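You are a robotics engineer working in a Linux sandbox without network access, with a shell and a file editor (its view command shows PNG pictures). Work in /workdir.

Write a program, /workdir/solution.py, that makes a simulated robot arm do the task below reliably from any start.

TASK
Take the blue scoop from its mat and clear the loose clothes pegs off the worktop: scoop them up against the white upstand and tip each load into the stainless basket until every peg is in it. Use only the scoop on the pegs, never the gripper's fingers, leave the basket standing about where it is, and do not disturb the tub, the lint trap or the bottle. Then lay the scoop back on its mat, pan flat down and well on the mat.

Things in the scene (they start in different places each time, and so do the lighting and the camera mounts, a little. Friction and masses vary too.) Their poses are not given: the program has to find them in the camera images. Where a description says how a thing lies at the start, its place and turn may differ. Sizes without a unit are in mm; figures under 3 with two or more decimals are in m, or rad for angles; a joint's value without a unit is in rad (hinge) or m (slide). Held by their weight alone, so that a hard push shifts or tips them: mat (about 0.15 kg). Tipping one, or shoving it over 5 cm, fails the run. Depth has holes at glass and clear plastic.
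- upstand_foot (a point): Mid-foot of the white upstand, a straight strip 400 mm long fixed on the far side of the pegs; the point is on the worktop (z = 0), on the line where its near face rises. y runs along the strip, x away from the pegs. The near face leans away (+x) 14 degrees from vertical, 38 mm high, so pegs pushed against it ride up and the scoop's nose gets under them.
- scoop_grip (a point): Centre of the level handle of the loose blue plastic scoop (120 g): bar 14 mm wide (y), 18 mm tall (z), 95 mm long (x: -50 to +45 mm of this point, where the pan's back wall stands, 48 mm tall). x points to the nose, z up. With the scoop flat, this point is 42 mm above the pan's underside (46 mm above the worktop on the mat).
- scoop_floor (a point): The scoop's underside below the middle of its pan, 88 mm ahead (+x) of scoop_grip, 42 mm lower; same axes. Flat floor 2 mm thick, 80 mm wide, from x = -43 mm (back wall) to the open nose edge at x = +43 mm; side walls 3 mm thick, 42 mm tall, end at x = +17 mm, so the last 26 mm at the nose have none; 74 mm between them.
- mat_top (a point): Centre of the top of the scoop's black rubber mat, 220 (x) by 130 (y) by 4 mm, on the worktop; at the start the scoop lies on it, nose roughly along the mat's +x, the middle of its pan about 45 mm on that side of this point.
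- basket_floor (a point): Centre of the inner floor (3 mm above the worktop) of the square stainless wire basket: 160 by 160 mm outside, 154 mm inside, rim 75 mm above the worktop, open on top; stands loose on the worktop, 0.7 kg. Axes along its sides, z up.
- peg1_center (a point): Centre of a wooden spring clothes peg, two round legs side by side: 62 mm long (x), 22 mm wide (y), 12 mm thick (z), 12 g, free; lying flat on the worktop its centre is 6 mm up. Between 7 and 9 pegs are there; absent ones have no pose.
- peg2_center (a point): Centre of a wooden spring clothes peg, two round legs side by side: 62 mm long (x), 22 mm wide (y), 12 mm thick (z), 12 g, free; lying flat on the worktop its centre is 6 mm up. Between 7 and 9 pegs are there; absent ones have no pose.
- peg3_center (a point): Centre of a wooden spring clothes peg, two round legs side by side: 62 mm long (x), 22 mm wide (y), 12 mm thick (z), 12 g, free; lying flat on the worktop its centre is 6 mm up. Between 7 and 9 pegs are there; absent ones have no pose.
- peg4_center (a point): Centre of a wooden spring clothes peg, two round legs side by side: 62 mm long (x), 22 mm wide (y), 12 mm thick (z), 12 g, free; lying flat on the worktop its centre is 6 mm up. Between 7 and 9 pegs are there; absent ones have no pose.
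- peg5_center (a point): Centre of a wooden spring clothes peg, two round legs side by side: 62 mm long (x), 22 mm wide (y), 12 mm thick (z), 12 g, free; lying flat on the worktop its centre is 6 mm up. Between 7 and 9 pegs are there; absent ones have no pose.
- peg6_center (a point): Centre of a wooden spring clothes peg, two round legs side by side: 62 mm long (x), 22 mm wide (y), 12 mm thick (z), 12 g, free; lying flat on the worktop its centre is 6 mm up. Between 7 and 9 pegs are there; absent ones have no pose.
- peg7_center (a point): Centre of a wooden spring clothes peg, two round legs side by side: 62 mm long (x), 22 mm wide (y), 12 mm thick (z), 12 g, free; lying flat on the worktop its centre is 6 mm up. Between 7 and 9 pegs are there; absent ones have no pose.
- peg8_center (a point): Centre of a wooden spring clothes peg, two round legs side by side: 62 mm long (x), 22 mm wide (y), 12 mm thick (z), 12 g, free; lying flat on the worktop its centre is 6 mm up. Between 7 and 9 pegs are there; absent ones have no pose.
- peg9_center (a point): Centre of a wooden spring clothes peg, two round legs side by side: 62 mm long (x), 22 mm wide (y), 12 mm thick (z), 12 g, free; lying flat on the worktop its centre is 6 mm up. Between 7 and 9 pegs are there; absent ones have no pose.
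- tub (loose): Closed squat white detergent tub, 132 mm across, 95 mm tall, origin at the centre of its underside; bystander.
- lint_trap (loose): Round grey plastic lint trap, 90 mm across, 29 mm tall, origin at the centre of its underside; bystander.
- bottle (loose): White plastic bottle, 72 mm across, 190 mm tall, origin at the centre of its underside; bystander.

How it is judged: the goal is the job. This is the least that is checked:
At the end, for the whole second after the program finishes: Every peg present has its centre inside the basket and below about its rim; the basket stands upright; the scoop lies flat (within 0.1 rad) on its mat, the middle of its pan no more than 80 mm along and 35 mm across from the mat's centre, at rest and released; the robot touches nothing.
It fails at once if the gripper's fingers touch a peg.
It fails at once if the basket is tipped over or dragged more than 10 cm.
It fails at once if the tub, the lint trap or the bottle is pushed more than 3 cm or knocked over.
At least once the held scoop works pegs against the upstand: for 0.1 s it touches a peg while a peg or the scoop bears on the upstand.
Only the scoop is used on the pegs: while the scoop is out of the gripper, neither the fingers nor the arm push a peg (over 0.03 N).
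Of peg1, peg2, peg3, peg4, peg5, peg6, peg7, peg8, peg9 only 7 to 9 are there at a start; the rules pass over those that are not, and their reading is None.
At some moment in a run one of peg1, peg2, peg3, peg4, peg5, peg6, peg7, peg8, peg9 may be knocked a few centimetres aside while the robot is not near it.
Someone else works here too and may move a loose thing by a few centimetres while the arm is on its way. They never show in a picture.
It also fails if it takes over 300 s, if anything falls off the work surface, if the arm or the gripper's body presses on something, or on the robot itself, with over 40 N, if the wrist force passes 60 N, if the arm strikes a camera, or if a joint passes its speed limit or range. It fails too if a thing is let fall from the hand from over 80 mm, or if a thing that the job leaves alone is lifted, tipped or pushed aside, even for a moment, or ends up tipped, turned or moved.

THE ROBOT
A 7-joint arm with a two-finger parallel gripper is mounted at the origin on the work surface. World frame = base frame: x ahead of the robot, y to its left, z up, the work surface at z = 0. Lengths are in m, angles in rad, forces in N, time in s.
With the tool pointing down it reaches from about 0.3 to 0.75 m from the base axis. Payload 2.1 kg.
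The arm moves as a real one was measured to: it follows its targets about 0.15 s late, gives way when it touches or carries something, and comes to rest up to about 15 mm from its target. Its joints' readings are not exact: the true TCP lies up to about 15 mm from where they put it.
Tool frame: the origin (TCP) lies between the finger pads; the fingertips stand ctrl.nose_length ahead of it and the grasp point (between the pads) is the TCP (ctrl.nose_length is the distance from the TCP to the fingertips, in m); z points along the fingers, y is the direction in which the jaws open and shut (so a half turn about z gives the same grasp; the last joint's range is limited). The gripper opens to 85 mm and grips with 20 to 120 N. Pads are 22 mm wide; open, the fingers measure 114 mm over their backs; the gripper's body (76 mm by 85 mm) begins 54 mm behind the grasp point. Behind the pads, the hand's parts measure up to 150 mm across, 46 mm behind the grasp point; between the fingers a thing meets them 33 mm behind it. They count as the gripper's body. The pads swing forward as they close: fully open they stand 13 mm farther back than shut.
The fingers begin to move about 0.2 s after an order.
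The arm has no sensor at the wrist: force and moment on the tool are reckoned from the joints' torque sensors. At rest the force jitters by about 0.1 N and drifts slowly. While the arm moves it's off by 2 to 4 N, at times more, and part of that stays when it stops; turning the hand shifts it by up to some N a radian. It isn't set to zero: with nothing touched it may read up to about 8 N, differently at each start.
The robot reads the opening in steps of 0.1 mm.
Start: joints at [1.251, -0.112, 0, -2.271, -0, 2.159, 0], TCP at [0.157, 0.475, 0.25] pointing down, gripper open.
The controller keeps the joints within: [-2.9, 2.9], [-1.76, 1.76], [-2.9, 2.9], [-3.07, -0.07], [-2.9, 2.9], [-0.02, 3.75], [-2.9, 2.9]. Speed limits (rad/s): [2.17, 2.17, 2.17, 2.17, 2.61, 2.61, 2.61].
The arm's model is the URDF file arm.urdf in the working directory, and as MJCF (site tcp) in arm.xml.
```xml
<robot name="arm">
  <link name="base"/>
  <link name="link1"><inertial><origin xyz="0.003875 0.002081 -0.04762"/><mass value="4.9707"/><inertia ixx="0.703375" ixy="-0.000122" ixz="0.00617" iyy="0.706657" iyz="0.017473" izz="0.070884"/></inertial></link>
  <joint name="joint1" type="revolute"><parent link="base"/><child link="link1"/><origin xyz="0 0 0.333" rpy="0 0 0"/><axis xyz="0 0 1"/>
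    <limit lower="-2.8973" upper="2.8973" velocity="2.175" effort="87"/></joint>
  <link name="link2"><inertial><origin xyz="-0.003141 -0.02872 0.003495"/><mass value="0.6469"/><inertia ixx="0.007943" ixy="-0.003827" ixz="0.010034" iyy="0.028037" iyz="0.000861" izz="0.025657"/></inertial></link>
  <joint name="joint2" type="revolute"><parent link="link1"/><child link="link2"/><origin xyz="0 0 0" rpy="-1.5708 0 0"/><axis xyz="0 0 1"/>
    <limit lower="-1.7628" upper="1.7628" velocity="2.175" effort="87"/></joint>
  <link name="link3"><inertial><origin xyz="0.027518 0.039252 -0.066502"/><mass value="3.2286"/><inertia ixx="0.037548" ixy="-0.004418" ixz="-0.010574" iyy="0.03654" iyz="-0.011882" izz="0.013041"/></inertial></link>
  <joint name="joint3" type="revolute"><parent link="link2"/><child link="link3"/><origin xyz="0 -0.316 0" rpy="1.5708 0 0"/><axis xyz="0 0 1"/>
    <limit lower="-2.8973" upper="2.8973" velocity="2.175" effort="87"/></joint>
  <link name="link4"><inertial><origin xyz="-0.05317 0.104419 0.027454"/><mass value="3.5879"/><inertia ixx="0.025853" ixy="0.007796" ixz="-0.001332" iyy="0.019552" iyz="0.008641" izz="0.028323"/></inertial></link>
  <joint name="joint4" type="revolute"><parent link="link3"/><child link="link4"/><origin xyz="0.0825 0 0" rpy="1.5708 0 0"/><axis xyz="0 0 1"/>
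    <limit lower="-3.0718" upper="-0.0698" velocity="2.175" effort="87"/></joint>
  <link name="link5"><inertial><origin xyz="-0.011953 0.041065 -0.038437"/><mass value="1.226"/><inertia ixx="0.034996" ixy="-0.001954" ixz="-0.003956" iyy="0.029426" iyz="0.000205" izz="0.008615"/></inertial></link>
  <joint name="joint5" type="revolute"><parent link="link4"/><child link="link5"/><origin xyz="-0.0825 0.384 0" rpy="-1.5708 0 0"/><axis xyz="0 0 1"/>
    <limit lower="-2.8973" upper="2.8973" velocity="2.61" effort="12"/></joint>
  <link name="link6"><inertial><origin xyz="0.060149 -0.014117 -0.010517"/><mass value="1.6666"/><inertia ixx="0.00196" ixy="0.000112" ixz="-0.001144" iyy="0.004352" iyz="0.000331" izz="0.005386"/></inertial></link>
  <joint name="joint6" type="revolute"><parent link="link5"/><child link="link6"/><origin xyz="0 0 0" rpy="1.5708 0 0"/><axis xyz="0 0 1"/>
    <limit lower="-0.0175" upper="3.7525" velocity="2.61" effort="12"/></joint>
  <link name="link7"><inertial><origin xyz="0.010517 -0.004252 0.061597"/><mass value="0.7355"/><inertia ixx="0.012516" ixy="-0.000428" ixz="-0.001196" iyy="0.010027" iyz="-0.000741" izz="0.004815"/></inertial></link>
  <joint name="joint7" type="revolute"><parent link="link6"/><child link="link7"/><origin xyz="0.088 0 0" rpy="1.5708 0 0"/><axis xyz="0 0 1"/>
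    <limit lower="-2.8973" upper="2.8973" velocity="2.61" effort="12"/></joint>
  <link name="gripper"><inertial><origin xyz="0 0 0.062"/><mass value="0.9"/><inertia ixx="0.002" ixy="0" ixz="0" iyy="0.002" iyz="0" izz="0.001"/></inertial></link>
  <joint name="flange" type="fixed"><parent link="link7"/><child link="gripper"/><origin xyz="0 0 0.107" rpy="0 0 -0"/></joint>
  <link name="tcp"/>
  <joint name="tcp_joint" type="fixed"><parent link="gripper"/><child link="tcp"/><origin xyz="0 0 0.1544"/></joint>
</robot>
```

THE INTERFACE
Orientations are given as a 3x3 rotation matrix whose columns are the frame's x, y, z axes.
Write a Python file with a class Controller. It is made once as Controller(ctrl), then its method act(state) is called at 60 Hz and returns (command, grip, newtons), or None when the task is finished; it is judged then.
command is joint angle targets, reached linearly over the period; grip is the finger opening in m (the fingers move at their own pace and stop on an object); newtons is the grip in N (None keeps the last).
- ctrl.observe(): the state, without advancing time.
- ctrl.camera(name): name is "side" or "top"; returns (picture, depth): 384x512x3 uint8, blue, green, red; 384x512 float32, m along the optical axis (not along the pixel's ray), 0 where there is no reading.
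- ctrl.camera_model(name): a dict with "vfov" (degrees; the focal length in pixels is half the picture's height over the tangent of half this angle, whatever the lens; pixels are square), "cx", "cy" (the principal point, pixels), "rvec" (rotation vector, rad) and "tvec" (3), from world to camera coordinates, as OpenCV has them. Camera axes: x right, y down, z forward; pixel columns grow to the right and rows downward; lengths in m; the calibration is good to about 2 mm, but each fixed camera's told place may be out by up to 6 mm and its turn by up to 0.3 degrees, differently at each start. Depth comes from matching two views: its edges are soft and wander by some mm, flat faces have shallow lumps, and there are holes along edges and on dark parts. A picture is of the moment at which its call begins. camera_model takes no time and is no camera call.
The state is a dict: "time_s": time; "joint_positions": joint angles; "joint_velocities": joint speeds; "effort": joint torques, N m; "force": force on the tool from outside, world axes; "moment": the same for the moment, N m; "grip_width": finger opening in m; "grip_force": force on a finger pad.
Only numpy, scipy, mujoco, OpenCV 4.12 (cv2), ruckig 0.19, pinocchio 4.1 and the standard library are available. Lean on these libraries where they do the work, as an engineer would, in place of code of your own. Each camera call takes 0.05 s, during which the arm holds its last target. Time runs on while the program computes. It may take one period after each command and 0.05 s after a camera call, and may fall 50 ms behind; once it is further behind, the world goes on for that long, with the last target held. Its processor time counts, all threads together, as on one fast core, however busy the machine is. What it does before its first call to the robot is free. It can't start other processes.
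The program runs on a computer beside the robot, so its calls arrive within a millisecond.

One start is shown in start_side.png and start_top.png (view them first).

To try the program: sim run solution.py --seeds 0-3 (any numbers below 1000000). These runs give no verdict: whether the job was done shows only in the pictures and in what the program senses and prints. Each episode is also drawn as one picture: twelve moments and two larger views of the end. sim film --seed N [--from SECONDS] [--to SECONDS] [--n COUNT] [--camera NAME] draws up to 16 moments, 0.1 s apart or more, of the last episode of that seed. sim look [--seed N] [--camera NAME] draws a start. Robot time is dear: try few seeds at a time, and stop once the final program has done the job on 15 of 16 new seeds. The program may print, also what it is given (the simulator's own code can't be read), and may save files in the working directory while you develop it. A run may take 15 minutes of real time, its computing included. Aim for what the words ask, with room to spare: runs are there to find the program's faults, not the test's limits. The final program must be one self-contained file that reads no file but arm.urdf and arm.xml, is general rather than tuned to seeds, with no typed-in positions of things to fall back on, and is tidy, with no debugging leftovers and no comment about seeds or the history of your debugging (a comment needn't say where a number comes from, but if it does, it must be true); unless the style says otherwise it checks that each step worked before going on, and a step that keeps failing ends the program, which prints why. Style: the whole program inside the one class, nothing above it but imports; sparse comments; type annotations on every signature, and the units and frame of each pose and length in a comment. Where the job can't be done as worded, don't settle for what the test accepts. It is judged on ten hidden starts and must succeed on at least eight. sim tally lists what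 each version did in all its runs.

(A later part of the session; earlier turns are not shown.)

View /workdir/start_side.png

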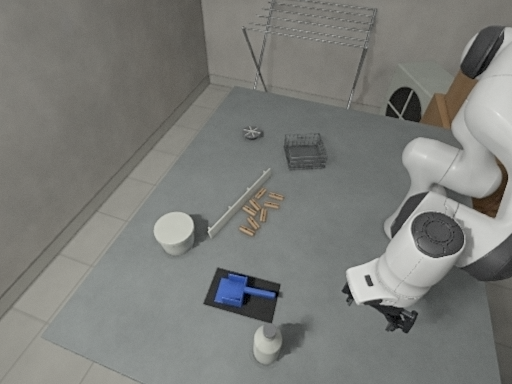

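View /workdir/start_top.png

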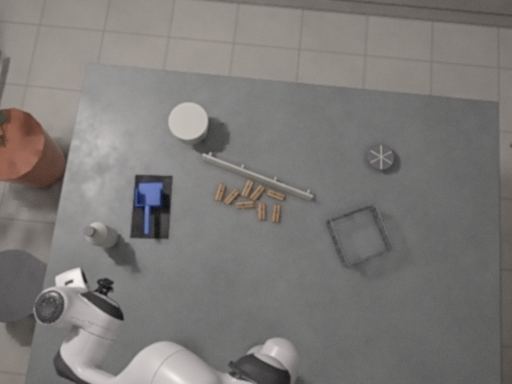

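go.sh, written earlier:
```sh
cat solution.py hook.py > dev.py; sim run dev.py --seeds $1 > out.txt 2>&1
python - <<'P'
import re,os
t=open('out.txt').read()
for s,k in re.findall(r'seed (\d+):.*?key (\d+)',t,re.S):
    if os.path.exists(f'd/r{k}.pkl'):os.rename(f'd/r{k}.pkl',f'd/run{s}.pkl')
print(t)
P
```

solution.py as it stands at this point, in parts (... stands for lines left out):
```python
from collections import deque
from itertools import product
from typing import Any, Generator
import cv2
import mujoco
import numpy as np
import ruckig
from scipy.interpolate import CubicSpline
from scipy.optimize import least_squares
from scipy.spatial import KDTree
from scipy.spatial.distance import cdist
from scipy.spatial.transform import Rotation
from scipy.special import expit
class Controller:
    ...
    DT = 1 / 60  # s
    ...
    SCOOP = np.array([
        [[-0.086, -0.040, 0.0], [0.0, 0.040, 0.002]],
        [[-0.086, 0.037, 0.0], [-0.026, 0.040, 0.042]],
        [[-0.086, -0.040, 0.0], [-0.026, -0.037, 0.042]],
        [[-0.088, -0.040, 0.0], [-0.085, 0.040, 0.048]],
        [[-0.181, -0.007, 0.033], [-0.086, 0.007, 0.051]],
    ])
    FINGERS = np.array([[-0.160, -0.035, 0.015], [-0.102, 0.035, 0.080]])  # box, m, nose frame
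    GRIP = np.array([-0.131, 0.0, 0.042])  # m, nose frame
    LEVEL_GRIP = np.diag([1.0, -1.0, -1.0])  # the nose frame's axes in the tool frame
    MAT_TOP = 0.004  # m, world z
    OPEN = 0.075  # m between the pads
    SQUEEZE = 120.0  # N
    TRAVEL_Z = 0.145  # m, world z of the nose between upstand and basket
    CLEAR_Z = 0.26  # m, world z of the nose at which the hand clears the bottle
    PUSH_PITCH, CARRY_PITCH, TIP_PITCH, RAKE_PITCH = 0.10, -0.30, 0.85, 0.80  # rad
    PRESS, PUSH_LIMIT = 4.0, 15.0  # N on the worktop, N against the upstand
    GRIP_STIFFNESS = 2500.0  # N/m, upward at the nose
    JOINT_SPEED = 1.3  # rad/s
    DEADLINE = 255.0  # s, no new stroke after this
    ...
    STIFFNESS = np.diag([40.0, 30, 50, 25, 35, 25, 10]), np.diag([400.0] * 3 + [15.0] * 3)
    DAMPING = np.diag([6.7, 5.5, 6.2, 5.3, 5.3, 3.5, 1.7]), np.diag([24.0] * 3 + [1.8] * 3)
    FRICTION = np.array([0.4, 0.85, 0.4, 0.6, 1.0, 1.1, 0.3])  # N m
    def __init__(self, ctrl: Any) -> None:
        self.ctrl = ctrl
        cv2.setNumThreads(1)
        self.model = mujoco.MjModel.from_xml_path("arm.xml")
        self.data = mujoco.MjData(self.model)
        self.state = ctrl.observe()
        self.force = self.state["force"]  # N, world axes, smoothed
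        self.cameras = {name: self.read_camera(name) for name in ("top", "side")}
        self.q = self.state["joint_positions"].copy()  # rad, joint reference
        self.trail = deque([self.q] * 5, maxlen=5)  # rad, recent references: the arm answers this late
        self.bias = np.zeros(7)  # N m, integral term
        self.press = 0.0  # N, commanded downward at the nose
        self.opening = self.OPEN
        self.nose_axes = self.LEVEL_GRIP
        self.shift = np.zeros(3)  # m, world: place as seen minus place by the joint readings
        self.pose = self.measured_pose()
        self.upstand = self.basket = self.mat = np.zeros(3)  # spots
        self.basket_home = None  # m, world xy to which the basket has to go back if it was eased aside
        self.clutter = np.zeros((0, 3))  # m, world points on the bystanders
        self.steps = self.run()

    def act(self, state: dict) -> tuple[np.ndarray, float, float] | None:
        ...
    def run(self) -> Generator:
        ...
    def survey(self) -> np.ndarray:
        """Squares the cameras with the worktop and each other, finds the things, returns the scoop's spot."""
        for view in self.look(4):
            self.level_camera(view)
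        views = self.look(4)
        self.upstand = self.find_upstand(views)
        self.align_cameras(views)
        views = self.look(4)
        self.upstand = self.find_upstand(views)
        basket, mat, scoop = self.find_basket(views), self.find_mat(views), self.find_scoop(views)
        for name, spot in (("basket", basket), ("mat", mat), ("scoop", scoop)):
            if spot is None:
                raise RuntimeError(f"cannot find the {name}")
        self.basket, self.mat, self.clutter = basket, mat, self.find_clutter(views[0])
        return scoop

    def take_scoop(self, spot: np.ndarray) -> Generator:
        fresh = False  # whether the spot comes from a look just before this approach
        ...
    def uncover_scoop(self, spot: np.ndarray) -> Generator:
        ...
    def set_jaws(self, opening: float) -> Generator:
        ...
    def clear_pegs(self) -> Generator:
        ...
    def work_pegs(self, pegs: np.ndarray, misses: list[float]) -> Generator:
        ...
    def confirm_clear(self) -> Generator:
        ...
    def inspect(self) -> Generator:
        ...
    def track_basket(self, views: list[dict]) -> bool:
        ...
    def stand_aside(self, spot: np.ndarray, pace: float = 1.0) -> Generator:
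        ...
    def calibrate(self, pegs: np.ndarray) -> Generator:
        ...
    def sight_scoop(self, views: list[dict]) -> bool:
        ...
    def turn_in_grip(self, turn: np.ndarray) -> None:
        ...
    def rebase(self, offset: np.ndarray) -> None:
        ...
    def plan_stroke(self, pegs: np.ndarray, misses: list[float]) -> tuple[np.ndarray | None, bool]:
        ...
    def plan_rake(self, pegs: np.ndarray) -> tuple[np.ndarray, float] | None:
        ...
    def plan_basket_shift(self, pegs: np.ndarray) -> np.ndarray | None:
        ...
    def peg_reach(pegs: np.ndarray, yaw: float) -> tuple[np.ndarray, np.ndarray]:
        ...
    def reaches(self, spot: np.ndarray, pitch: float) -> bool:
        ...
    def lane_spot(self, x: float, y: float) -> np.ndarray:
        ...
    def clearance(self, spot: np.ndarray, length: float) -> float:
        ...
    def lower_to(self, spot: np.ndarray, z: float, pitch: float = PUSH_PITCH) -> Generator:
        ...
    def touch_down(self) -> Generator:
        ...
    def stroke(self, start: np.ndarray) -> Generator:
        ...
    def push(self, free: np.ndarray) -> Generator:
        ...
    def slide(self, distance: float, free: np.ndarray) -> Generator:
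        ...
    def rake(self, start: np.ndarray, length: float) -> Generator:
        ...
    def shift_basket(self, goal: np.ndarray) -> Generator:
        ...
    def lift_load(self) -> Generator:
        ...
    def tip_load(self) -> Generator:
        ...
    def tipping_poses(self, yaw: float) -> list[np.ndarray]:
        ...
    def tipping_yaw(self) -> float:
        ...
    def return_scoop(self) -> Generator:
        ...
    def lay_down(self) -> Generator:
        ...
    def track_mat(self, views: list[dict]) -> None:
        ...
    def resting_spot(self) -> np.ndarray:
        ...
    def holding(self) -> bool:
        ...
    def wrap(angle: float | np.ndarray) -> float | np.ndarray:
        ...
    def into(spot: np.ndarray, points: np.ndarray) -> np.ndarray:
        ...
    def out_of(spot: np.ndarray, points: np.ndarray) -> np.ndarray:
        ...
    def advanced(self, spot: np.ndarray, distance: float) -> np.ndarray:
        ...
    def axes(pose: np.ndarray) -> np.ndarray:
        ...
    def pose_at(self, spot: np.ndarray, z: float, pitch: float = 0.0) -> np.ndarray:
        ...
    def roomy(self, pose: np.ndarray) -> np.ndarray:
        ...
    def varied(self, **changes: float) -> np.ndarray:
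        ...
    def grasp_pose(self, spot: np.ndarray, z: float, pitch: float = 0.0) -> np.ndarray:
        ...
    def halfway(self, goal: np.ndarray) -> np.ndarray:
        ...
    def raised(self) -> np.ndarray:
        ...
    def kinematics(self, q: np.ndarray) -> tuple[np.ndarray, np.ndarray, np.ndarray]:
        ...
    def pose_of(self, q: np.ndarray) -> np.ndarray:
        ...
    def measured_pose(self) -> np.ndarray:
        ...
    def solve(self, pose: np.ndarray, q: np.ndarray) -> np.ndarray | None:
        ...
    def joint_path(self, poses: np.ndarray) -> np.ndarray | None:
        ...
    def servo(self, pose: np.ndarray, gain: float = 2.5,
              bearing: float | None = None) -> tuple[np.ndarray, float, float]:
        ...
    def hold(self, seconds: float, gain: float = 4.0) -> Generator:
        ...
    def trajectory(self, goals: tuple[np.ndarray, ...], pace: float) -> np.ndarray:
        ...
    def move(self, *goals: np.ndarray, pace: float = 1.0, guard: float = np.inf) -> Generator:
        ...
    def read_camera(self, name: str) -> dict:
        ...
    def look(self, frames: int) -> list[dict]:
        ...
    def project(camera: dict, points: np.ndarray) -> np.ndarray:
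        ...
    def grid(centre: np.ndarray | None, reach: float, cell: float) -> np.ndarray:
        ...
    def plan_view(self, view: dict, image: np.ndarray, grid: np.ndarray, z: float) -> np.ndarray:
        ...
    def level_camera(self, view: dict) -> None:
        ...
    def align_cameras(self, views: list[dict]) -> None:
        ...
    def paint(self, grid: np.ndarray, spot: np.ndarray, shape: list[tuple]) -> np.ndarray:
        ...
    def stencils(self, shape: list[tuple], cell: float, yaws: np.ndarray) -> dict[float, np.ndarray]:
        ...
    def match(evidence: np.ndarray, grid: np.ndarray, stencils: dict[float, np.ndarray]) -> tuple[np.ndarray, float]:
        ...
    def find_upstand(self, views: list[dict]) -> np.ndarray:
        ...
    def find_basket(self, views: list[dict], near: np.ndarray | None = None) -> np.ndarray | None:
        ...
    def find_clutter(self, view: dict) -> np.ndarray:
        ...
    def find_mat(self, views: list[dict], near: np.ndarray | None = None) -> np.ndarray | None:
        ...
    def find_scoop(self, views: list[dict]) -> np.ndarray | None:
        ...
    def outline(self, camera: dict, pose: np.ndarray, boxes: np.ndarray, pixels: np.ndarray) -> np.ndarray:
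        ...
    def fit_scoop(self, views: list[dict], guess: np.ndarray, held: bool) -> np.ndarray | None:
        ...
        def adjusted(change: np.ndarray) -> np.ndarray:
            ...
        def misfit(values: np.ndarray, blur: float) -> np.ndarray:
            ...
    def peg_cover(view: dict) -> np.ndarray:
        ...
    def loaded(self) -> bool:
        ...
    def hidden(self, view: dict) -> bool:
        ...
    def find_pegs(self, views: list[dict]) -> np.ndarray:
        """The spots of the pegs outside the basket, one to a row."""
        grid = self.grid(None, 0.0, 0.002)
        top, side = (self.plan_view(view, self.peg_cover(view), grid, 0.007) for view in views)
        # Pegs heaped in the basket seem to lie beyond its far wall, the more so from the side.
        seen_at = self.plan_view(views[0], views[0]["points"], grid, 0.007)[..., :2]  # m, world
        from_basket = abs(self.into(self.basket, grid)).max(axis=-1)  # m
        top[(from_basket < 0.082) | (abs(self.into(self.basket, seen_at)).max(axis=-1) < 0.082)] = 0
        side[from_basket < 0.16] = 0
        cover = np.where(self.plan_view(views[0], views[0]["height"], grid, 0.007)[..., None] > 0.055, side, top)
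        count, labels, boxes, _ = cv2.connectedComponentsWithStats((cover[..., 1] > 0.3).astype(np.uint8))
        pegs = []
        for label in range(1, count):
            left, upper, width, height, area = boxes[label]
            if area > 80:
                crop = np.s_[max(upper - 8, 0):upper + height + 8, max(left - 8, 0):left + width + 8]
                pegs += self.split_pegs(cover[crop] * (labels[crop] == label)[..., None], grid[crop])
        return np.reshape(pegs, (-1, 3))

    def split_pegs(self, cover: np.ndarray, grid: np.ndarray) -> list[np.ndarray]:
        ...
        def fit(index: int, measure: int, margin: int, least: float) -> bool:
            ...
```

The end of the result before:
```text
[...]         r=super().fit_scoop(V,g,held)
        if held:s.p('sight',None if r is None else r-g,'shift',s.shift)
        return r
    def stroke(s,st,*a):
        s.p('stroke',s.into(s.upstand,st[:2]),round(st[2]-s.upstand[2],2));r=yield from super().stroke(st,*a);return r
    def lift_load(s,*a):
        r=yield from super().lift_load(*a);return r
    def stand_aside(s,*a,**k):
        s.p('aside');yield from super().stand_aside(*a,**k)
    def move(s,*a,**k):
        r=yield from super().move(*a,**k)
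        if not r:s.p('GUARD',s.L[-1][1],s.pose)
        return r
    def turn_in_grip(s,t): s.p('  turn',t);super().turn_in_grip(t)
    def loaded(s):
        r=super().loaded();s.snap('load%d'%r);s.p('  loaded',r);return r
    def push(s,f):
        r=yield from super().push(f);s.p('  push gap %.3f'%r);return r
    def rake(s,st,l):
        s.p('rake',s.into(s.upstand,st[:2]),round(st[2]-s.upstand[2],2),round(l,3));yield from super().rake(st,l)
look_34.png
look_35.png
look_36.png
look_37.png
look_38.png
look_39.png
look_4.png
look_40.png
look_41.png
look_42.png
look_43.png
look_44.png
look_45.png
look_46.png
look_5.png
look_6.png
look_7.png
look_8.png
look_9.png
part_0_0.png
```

```bash
cd /workdir && bash go.sh 506
```

```text
seed 506: ran (137.52 s, 3.82 s of it while the program computed)
  peaks (forces smoothed over 0.04 s; joint_speed as a share of its limit): {'wrist_N': 16.84, 'joint_speed': 0.69}; upsets: ['basket was moved 34 mm at 29.6 s', 'peg9 knocked at 34.0 s']
  printed:
    key 1765
    0.0 basket [ 0.392 -0.442  0.5  ]
    0.0 mat [0.4   0.406 2.94 ]
    0.0 scoop [ 0.469  0.397 -0.078]
    4.9 scoop [ 0.469  0.396 -0.082]
    7.6 sight [0.    0.001 0.    0.    0.    0.   ] shift [0. 0. 0.]
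    10.9 pegs 8 [[-87, -99, 167], [-92, -64, 2], [-45, -18, 2], [-102, 4, 115], [-78, 62, 167], [-36, 30, 175], [-22, 81, 92], [-91, 110, 167]]
    18.0 sight [-0.004  0.003  0.     0.     0.     0.   ] shift [0.    0.    0.002]
    19.3 stroke [-0.141 -0.086] 0.0
    22.0   turn [0.    0.004 0.   ]
    25.4   push gap 0.001
    28.2   loaded True
    30.9 basket [ 0.376 -0.474  0.5  ]
    35.1 pegs 9 [[126, -618, 25], [84, -637, 32], [-45, -18, 2], [-102, 4, 115], [190, -590, 17], [-36, 30, 175], [-78, 62, 167], [-22, 81, 92], [-60, 151, 167]]
    35.1 stroke [-0.109  0.158] 0.0
    40.2   turn [0.    0.013 0.   ]
    43.2   push gap 0.003
    46.0   loaded True
    53.7 pegs 8 [[-108, -731, 25], [-34, -697, 25], [-45, -18, 2], [-102, 4, 115], [-59, 46, 137], [-22, 81, 92], [-13, 36, 62], [-97, 66, 85]]
    53.7 stroke [-0.141 -0.034] 0.0
    58.5   turn [0. 0. 0.]
    61.9   push gap 0.001
    64.7   loaded True
    71.5 pegs 7 [[93, -638, 40], [122, -611, 152], [-64, 17, 175], [-57, 51, 145], [-22, 81, 92], [-16, 28, 55], [-98, 48, 92]]
    71.5 stroke [-0.128  0.048] 0.0
    76.2   turn [0.    0.002 0.   ]
    78.8   push gap 0.033
    80.4   push gap 0.033
    83.4   loaded True
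    90.7 pegs 3 [[-52, -705, 25], [-36, 10, 175], [-18, 80, 100]]
    90.7 stroke [-0.085  0.   ] 0.0
    95.0   turn [0.    0.008 0.   ]
    97.4   push gap 0.002
    100.2   loaded True
    107.1 pegs 1 [[-15, 79, 100]]
    107.1 stroke [-0.048  0.08 ] 0.0
    111.5   turn [0.    0.009 0.   ]
    113.3   push gap 0.002
    116.1   loaded True
    123.4 pegs 1 [[-53, -703, 25]]
    Giving up on the pegs: 1 left where the scoop cannot get at them
    128.7 sight [ 0.004 -0.006  0.     0.     0.     0.   ] shift [-0.004  0.003  0.002]
    128.7 mat [0.396 0.406 2.94 ]
    134.9 scoop [ 0.472  0.388 -0.206]
    134.9 mat [0.396 0.406 2.94 ]
    The scoop is back on its mat.
    134.9 END basket [ 0.376 -0.474  0.5  ] pegs 0 pan on mat [-0.035  0.002]
seed 506 drawn, picture: /workdir/pics/film_46_506.png
1 run
```

```bash
cd /workdir && cat > ph.py <<'E'
import pickle,cv2,numpy as np
from solution import Controller as C
D=pickle.load(open('d/run506.pkl','rb'));print(D['up'])
rows=[]
for i in (1,6):
    t,r,a,b=D['PG'][i];im=[]
    for n,p in (('top',a),('side',b)):
        p=cv2.resize(p,None,fx=2,fy=2)
        for s in r:
            u=C.project(D['cams'][n],np.r_[s[:2],.007]);cv2.circle(p,(int(2*u[0]),int(2*u[1])),14,(0,0,255),1)
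        im.append(p)
    print(r);rows.append(np.hstack(im))
cv2.imwrite('o.png',np.vstack(rows))
E
python ph.py
```

View /workdir/o.png

```text
[ 0.66435792 -0.1224804  -0.4347922 ]
[[ 0.518      -0.736       0.        ]
 [ 0.472      -0.736       0.13089969]
 [ 0.616      -0.12        2.74889357]
 [ 0.574      -0.076       1.57079633]
 [ 0.588      -0.738       3.01069296]
 [ 0.644      -0.08        2.61799388]
 [ 0.62       -0.034       2.48709418]
 [ 0.678      -0.04        1.17809725]
 [ 0.674       0.04        2.48709418]]
[[ 0.32  -0.738  0.   ]]
```

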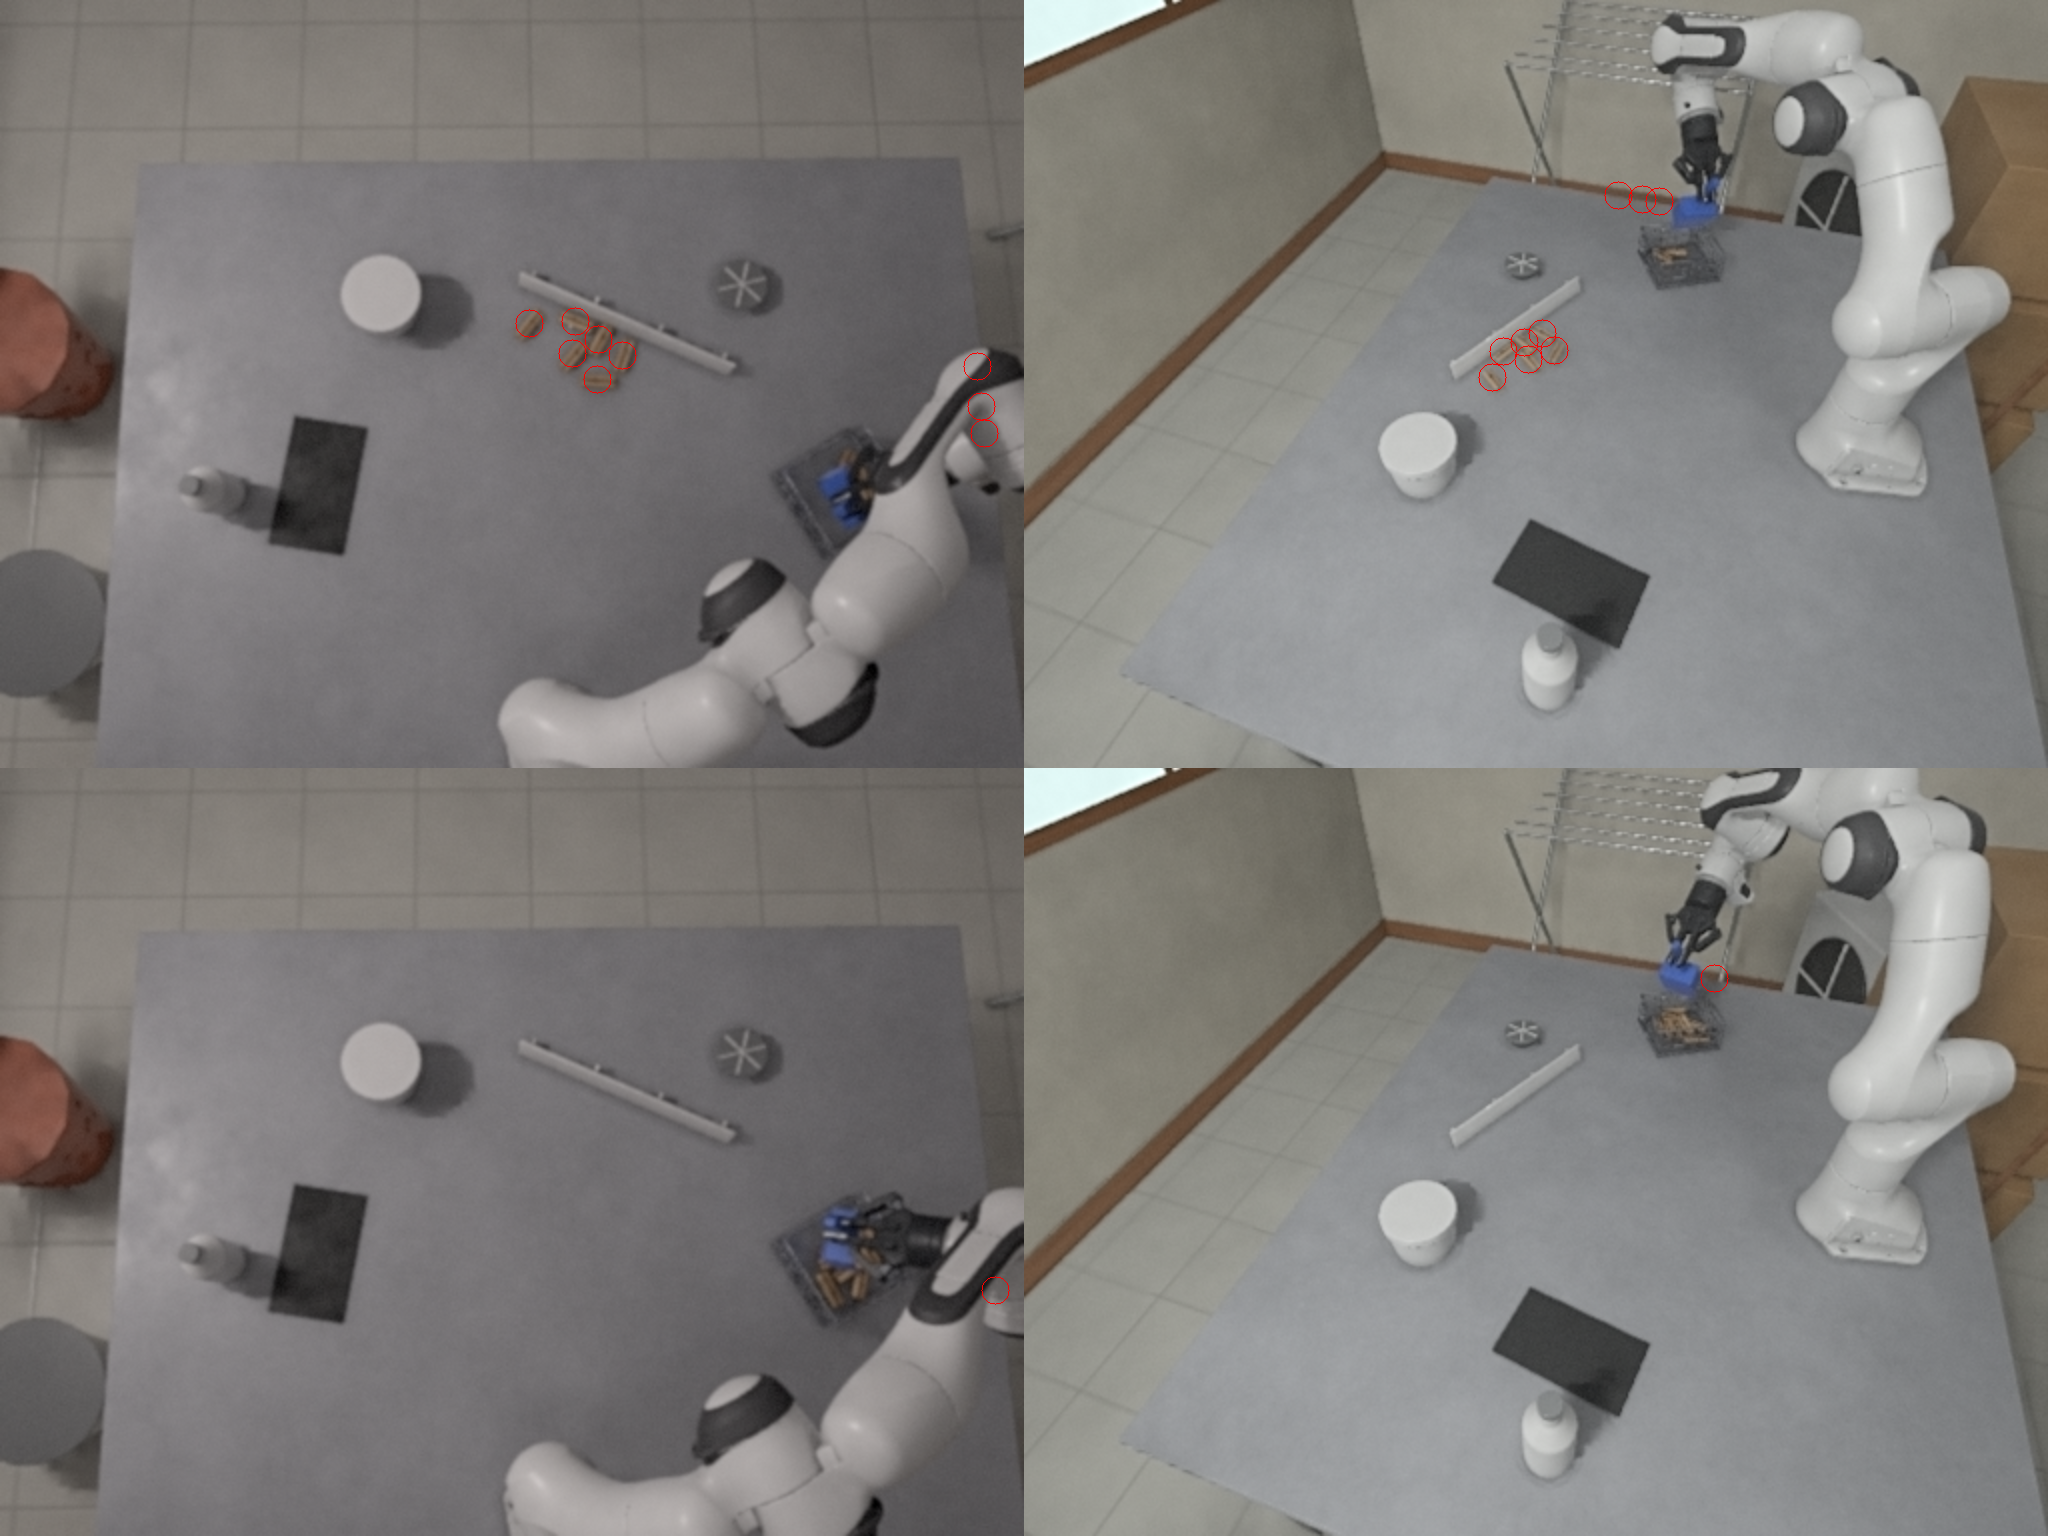

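```bash
cd /workdir && python - <<'E'
s=open('solution.py').read()
def r(a,b):
    global s
    assert s.count(a)==1,a
    s=s.replace(a,b)
r("""        self.steps = self.run()
""","""        self.edges = np.zeros((2, 2))  # m, least and greatest world xy of the worktop
        self.steps = self.run()
""")
r("""self.find_clutter(views[0])
        return scoop
""","""self.find_clutter(views[0])
        flat = views[0]["valid"] & (abs(views[0]["height"]) < 0.006)
        self.edges = np.percentile(views[0]["points"][flat][:, :2], [1, 99], axis=0)
        return scoop
""")
r("""> 0.055, side, top)
""","""> 0.055, side, top)
        cover[np.any((grid < self.edges[0]) | (grid > self.edges[1]), axis=-1)] = 0  # the room has woodwork too
""")
open('solution.py','w').write(s)
h=open('hook.py').read()
if 'edges' not in h:
    h+="    def survey(s):\n        r=super().survey();s.p('edges',s.edges.ravel());return r\n"
    open('hook.py','w').write(h)
E
awk 'length>120' solution.py; bash go.sh 506
```

```text
seed 506: ran (153.0 s, 4.1 s of it while the program computed)
  peaks (forces smoothed over 0.04 s; joint_speed as a share of its limit): {'wrist_N': 17.54, 'joint_speed': 0.69}; upsets: ['basket was moved 34 mm at 29.6 s', 'peg9 knocked at 34.0 s']
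  printed:
    key 1765
    0.0 basket [ 0.392 -0.442  0.5  ]
    0.0 mat [0.4   0.406 2.94 ]
    0.0 scoop [ 0.469  0.397 -0.078]
    0.0 edges [-0.046 -0.728  0.962  0.724]
    4.9 scoop [ 0.469  0.396 -0.08 ]
    7.6 sight [0.    0.001 0.    0.    0.    0.   ] shift [0. 0. 0.]
    10.8 pegs 9 [[-86, -99, 168], [-92, -64, 3], [-45, -18, 3], [-102, 4, 115], [-60, 48, 138], [-22, 81, 93], [-34, 24, 10], [-98, 72, 93], [-91, 110, 168]]
    18.0 sight [-0.004  0.003  0.     0.     0.     0.   ] shift [0.    0.    0.002]
    19.2 stroke [-0.141 -0.086] 0.0
    22.0   turn [0.    0.004 0.   ]
    25.4   push gap 0.001
    28.2   loaded True
    30.9 basket [ 0.376 -0.474  0.5  ]
    35.1 pegs 6 [[-45, -18, 3], [-102, 4, 115], [-36, 30, 175], [-78, 61, 168], [-22, 81, 93], [-60, 151, 168]]
    35.1 stroke [-0.109  0.158] 0.0
    40.2   turn [0.    0.013 0.   ]
    43.1   push gap 0.003
    46.0   loaded True
    53.7 pegs 6 [[-45, -18, 3], [-102, 4, 115], [-59, 46, 138], [-22, 81, 93], [-34, 24, 10], [-97, 66, 85]]
    53.7 stroke [-0.141 -0.034] 0.0
    58.4   turn [0.    0.002 0.   ]
    60.9   push gap 0.056
    62.6   push gap 0.056
    65.6   loaded False
    65.6 aside
    68.4 pegs 5 [[-35, 31, 175], [-78, 63, 168], [-104, 27, 40], [-22, 81, 93], [-31, -20, 3]]
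    68.4 stroke [-0.15  -0.026] 0.0
    73.3   turn [0. 0. 0.]
    76.8   push gap 0.001
    79.6   loaded True
    86.4 pegs 4 [[-24, 73, 85], [-77, 69, 10], [-67, 29, 168], [-33, 41, 153]]
    86.4 stroke [-0.126  0.074] 0.0
    91.0   turn [0.    0.005 0.   ]
    94.0   push gap 0.002
    96.8   loaded True
    104.0 pegs 3 [[-40, -5, 123], [-29, 23, 130], [-16, 86, 100]]
    104.0 stroke [-0.082 -0.004] 0.0
    108.5   turn [0.    0.006 0.   ]
    110.9   push gap 0.002
    113.7   loaded True
    120.6 pegs 1 [[-15, 88, 93]]
    120.6 stroke [-0.045  0.088] 0.0
    124.7   turn [0.    0.017 0.   ]
    126.7   push gap 0.002
    129.5   loaded True
    137.1 pegs 0 []
    141.4   loaded False
    141.4 pegs 0 []
    No peg is left on the worktop or in the scoop.
    144.1 sight [ 0.003 -0.006  0.     0.     0.     0.   ] shift [-0.004  0.003  0.002]
    144.1 mat [0.396 0.406 2.94 ]
    150.3 scoop [ 0.472  0.386 -0.211]
    150.3 mat [0.396 0.406 2.94 ]
    The scoop is back on its mat.
    150.3 END basket [ 0.376 -0.474  0.5  ] pegs 0 pan on mat [-0.035  0.004]
seed 506 drawn, picture: /workdir/pics/film_47_506.png
1 run
```

```bash
cd /workdir && python - <<'E'
s=open('solution.py').read()
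a="""        cover[np.any((grid < self.edges[0]) | (grid > self.edges[1]), axis=-1)] = 0  # the room has woodwork too
"""
b="""        # The room's woodwork shows past the worktop's edges.
        cover[np.any((grid < self.edges[0] + 0.03) | (grid > self.edges[1] - 0.03), axis=-1)] = 0
"""
assert a in s
open('solution.py','w').write(s.replace(a,b))
E
md5sum solution.py; cat ends.py; sim run solution.py --seeds 600-607; python ends.py 600 607
```

View /workdir/o.png

```text
4cc5a120d512659b1694fdd815ff5e2b  solution.py
import cv2,numpy as np,glob,sys,os
T=[]
for s in range(int(sys.argv[1]),int(sys.argv[2])+1):
    a=cv2.imread(max(glob.glob(f'pics/film_*_{s}.png'),key=os.path.getmtime));a=np.hstack([a[745:1065,60:560],a[745:1065,740:1080]]);a=cv2.resize(a,None,fx=1.2,fy=1.2);cv2.putText(a,str(s),(5,20),0,.7,(0,255,255),2);T.append(a)
cv2.imwrite('o.png',np.vstack([np.hstack(T[i:i+2]) for i in range(0,len(T),2)]))
seed 600: ran (157.39 s, 3.09 s of it while the program computed)
  peaks (forces smoothed over 0.04 s; joint_speed as a share of its limit): {'wrist_N': 11.39, 'joint_speed': 0.5}; upsets: ['peg5 knocked at 15.7 s']
  printed:
    No peg is left on the worktop or in the scoop.
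    The scoop is back on its mat.
seed 601: ran (90.56 s, 2.34 s of it while the program computed)
  peaks (forces smoothed over 0.04 s; joint_speed as a share of its limit): {'wrist_N': 10.06, 'joint_speed': 0.59}; upsets: ['peg4 knocked at 52.9 s']
  printed:
    No peg is left on the worktop or in the scoop.
    The scoop is back on its mat.
seed 602: ran (140.15 s, 3.27 s of it while the program computed)
  peaks (forces smoothed over 0.04 s; joint_speed as a share of its limit): {'wrist_N': 17.9, 'joint_speed': 0.77}
  printed:
    No peg is left on the worktop or in the scoop.
    The scoop is back on its mat.
seed 603: ran (108.84 s, 2.77 s of it while the program computed)
  peaks (forces smoothed over 0.04 s; joint_speed as a share of its limit): {'wrist_N': 10.97, 'joint_speed': 0.66}
  printed:
    No peg is left on the worktop or in the scoop.
    The scoop is back on its mat.
seed 604: ran (109.42 s, 2.52 s of it while the program computed)
  peaks (forces smoothed over 0.04 s; joint_speed as a share of its limit): {'wrist_N': 13.57, 'joint_speed': 0.67}; upsets: ['basket was moved 19 mm at 35.9 s', 'peg1 knocked at 46.6 s']
  printed:
    No peg is left on the worktop or in the scoop.
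    The scoop is back on its mat.
seed 605: ran (112.0 s, 2.28 s of it while the program computed)
  peaks (forces smoothed over 0.04 s; joint_speed as a share of its limit): {'wrist_N': 10.37, 'joint_speed': 0.63}
  printed:
    No peg is left on the worktop or in the scoop.
    The scoop is back on its mat.
seed 606: ran (188.05 s, 3.27 s of it while the program computed)
  peaks (forces smoothed over 0.04 s; joint_speed as a share of its limit): {'wrist_N': 11.08, 'joint_speed': 0.74}; upsets: ['basket was moved 31 mm at 31.9 s', 'peg4 knocked at 59.5 s']
  printed:
    No peg is left on the worktop or in the scoop.
    The scoop is back on its mat.
seed 607: ran (33.05 s, 1.38 s of it while the program computed)
  peaks (forces smoothed over 0.04 s; joint_speed as a share of its limit): {'wrist_N': 3.57, 'joint_speed': 0.53}
  printed:
    Giving up on the pegs: cannot see the scoop in the gripper
    The scoop is back on its mat.
seed 600 drawn, picture: /workdir/pics/film_55_600.png
seed 601 drawn, picture: /workdir/pics/film_55_601.png
seed 602 drawn, picture: /workdir/pics/film_55_602.png
seed 603 drawn, picture: /workdir/pics/film_55_603.png
seed 604 drawn, picture: /workdir/pics/film_55_604.png
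seed 605 drawn, picture: /workdir/pics/film_55_605.png
seed 606 drawn, picture: /workdir/pics/film_55_606.png
seed 607 drawn, picture: /workdir/pics/film_55_607.png
8 run
```

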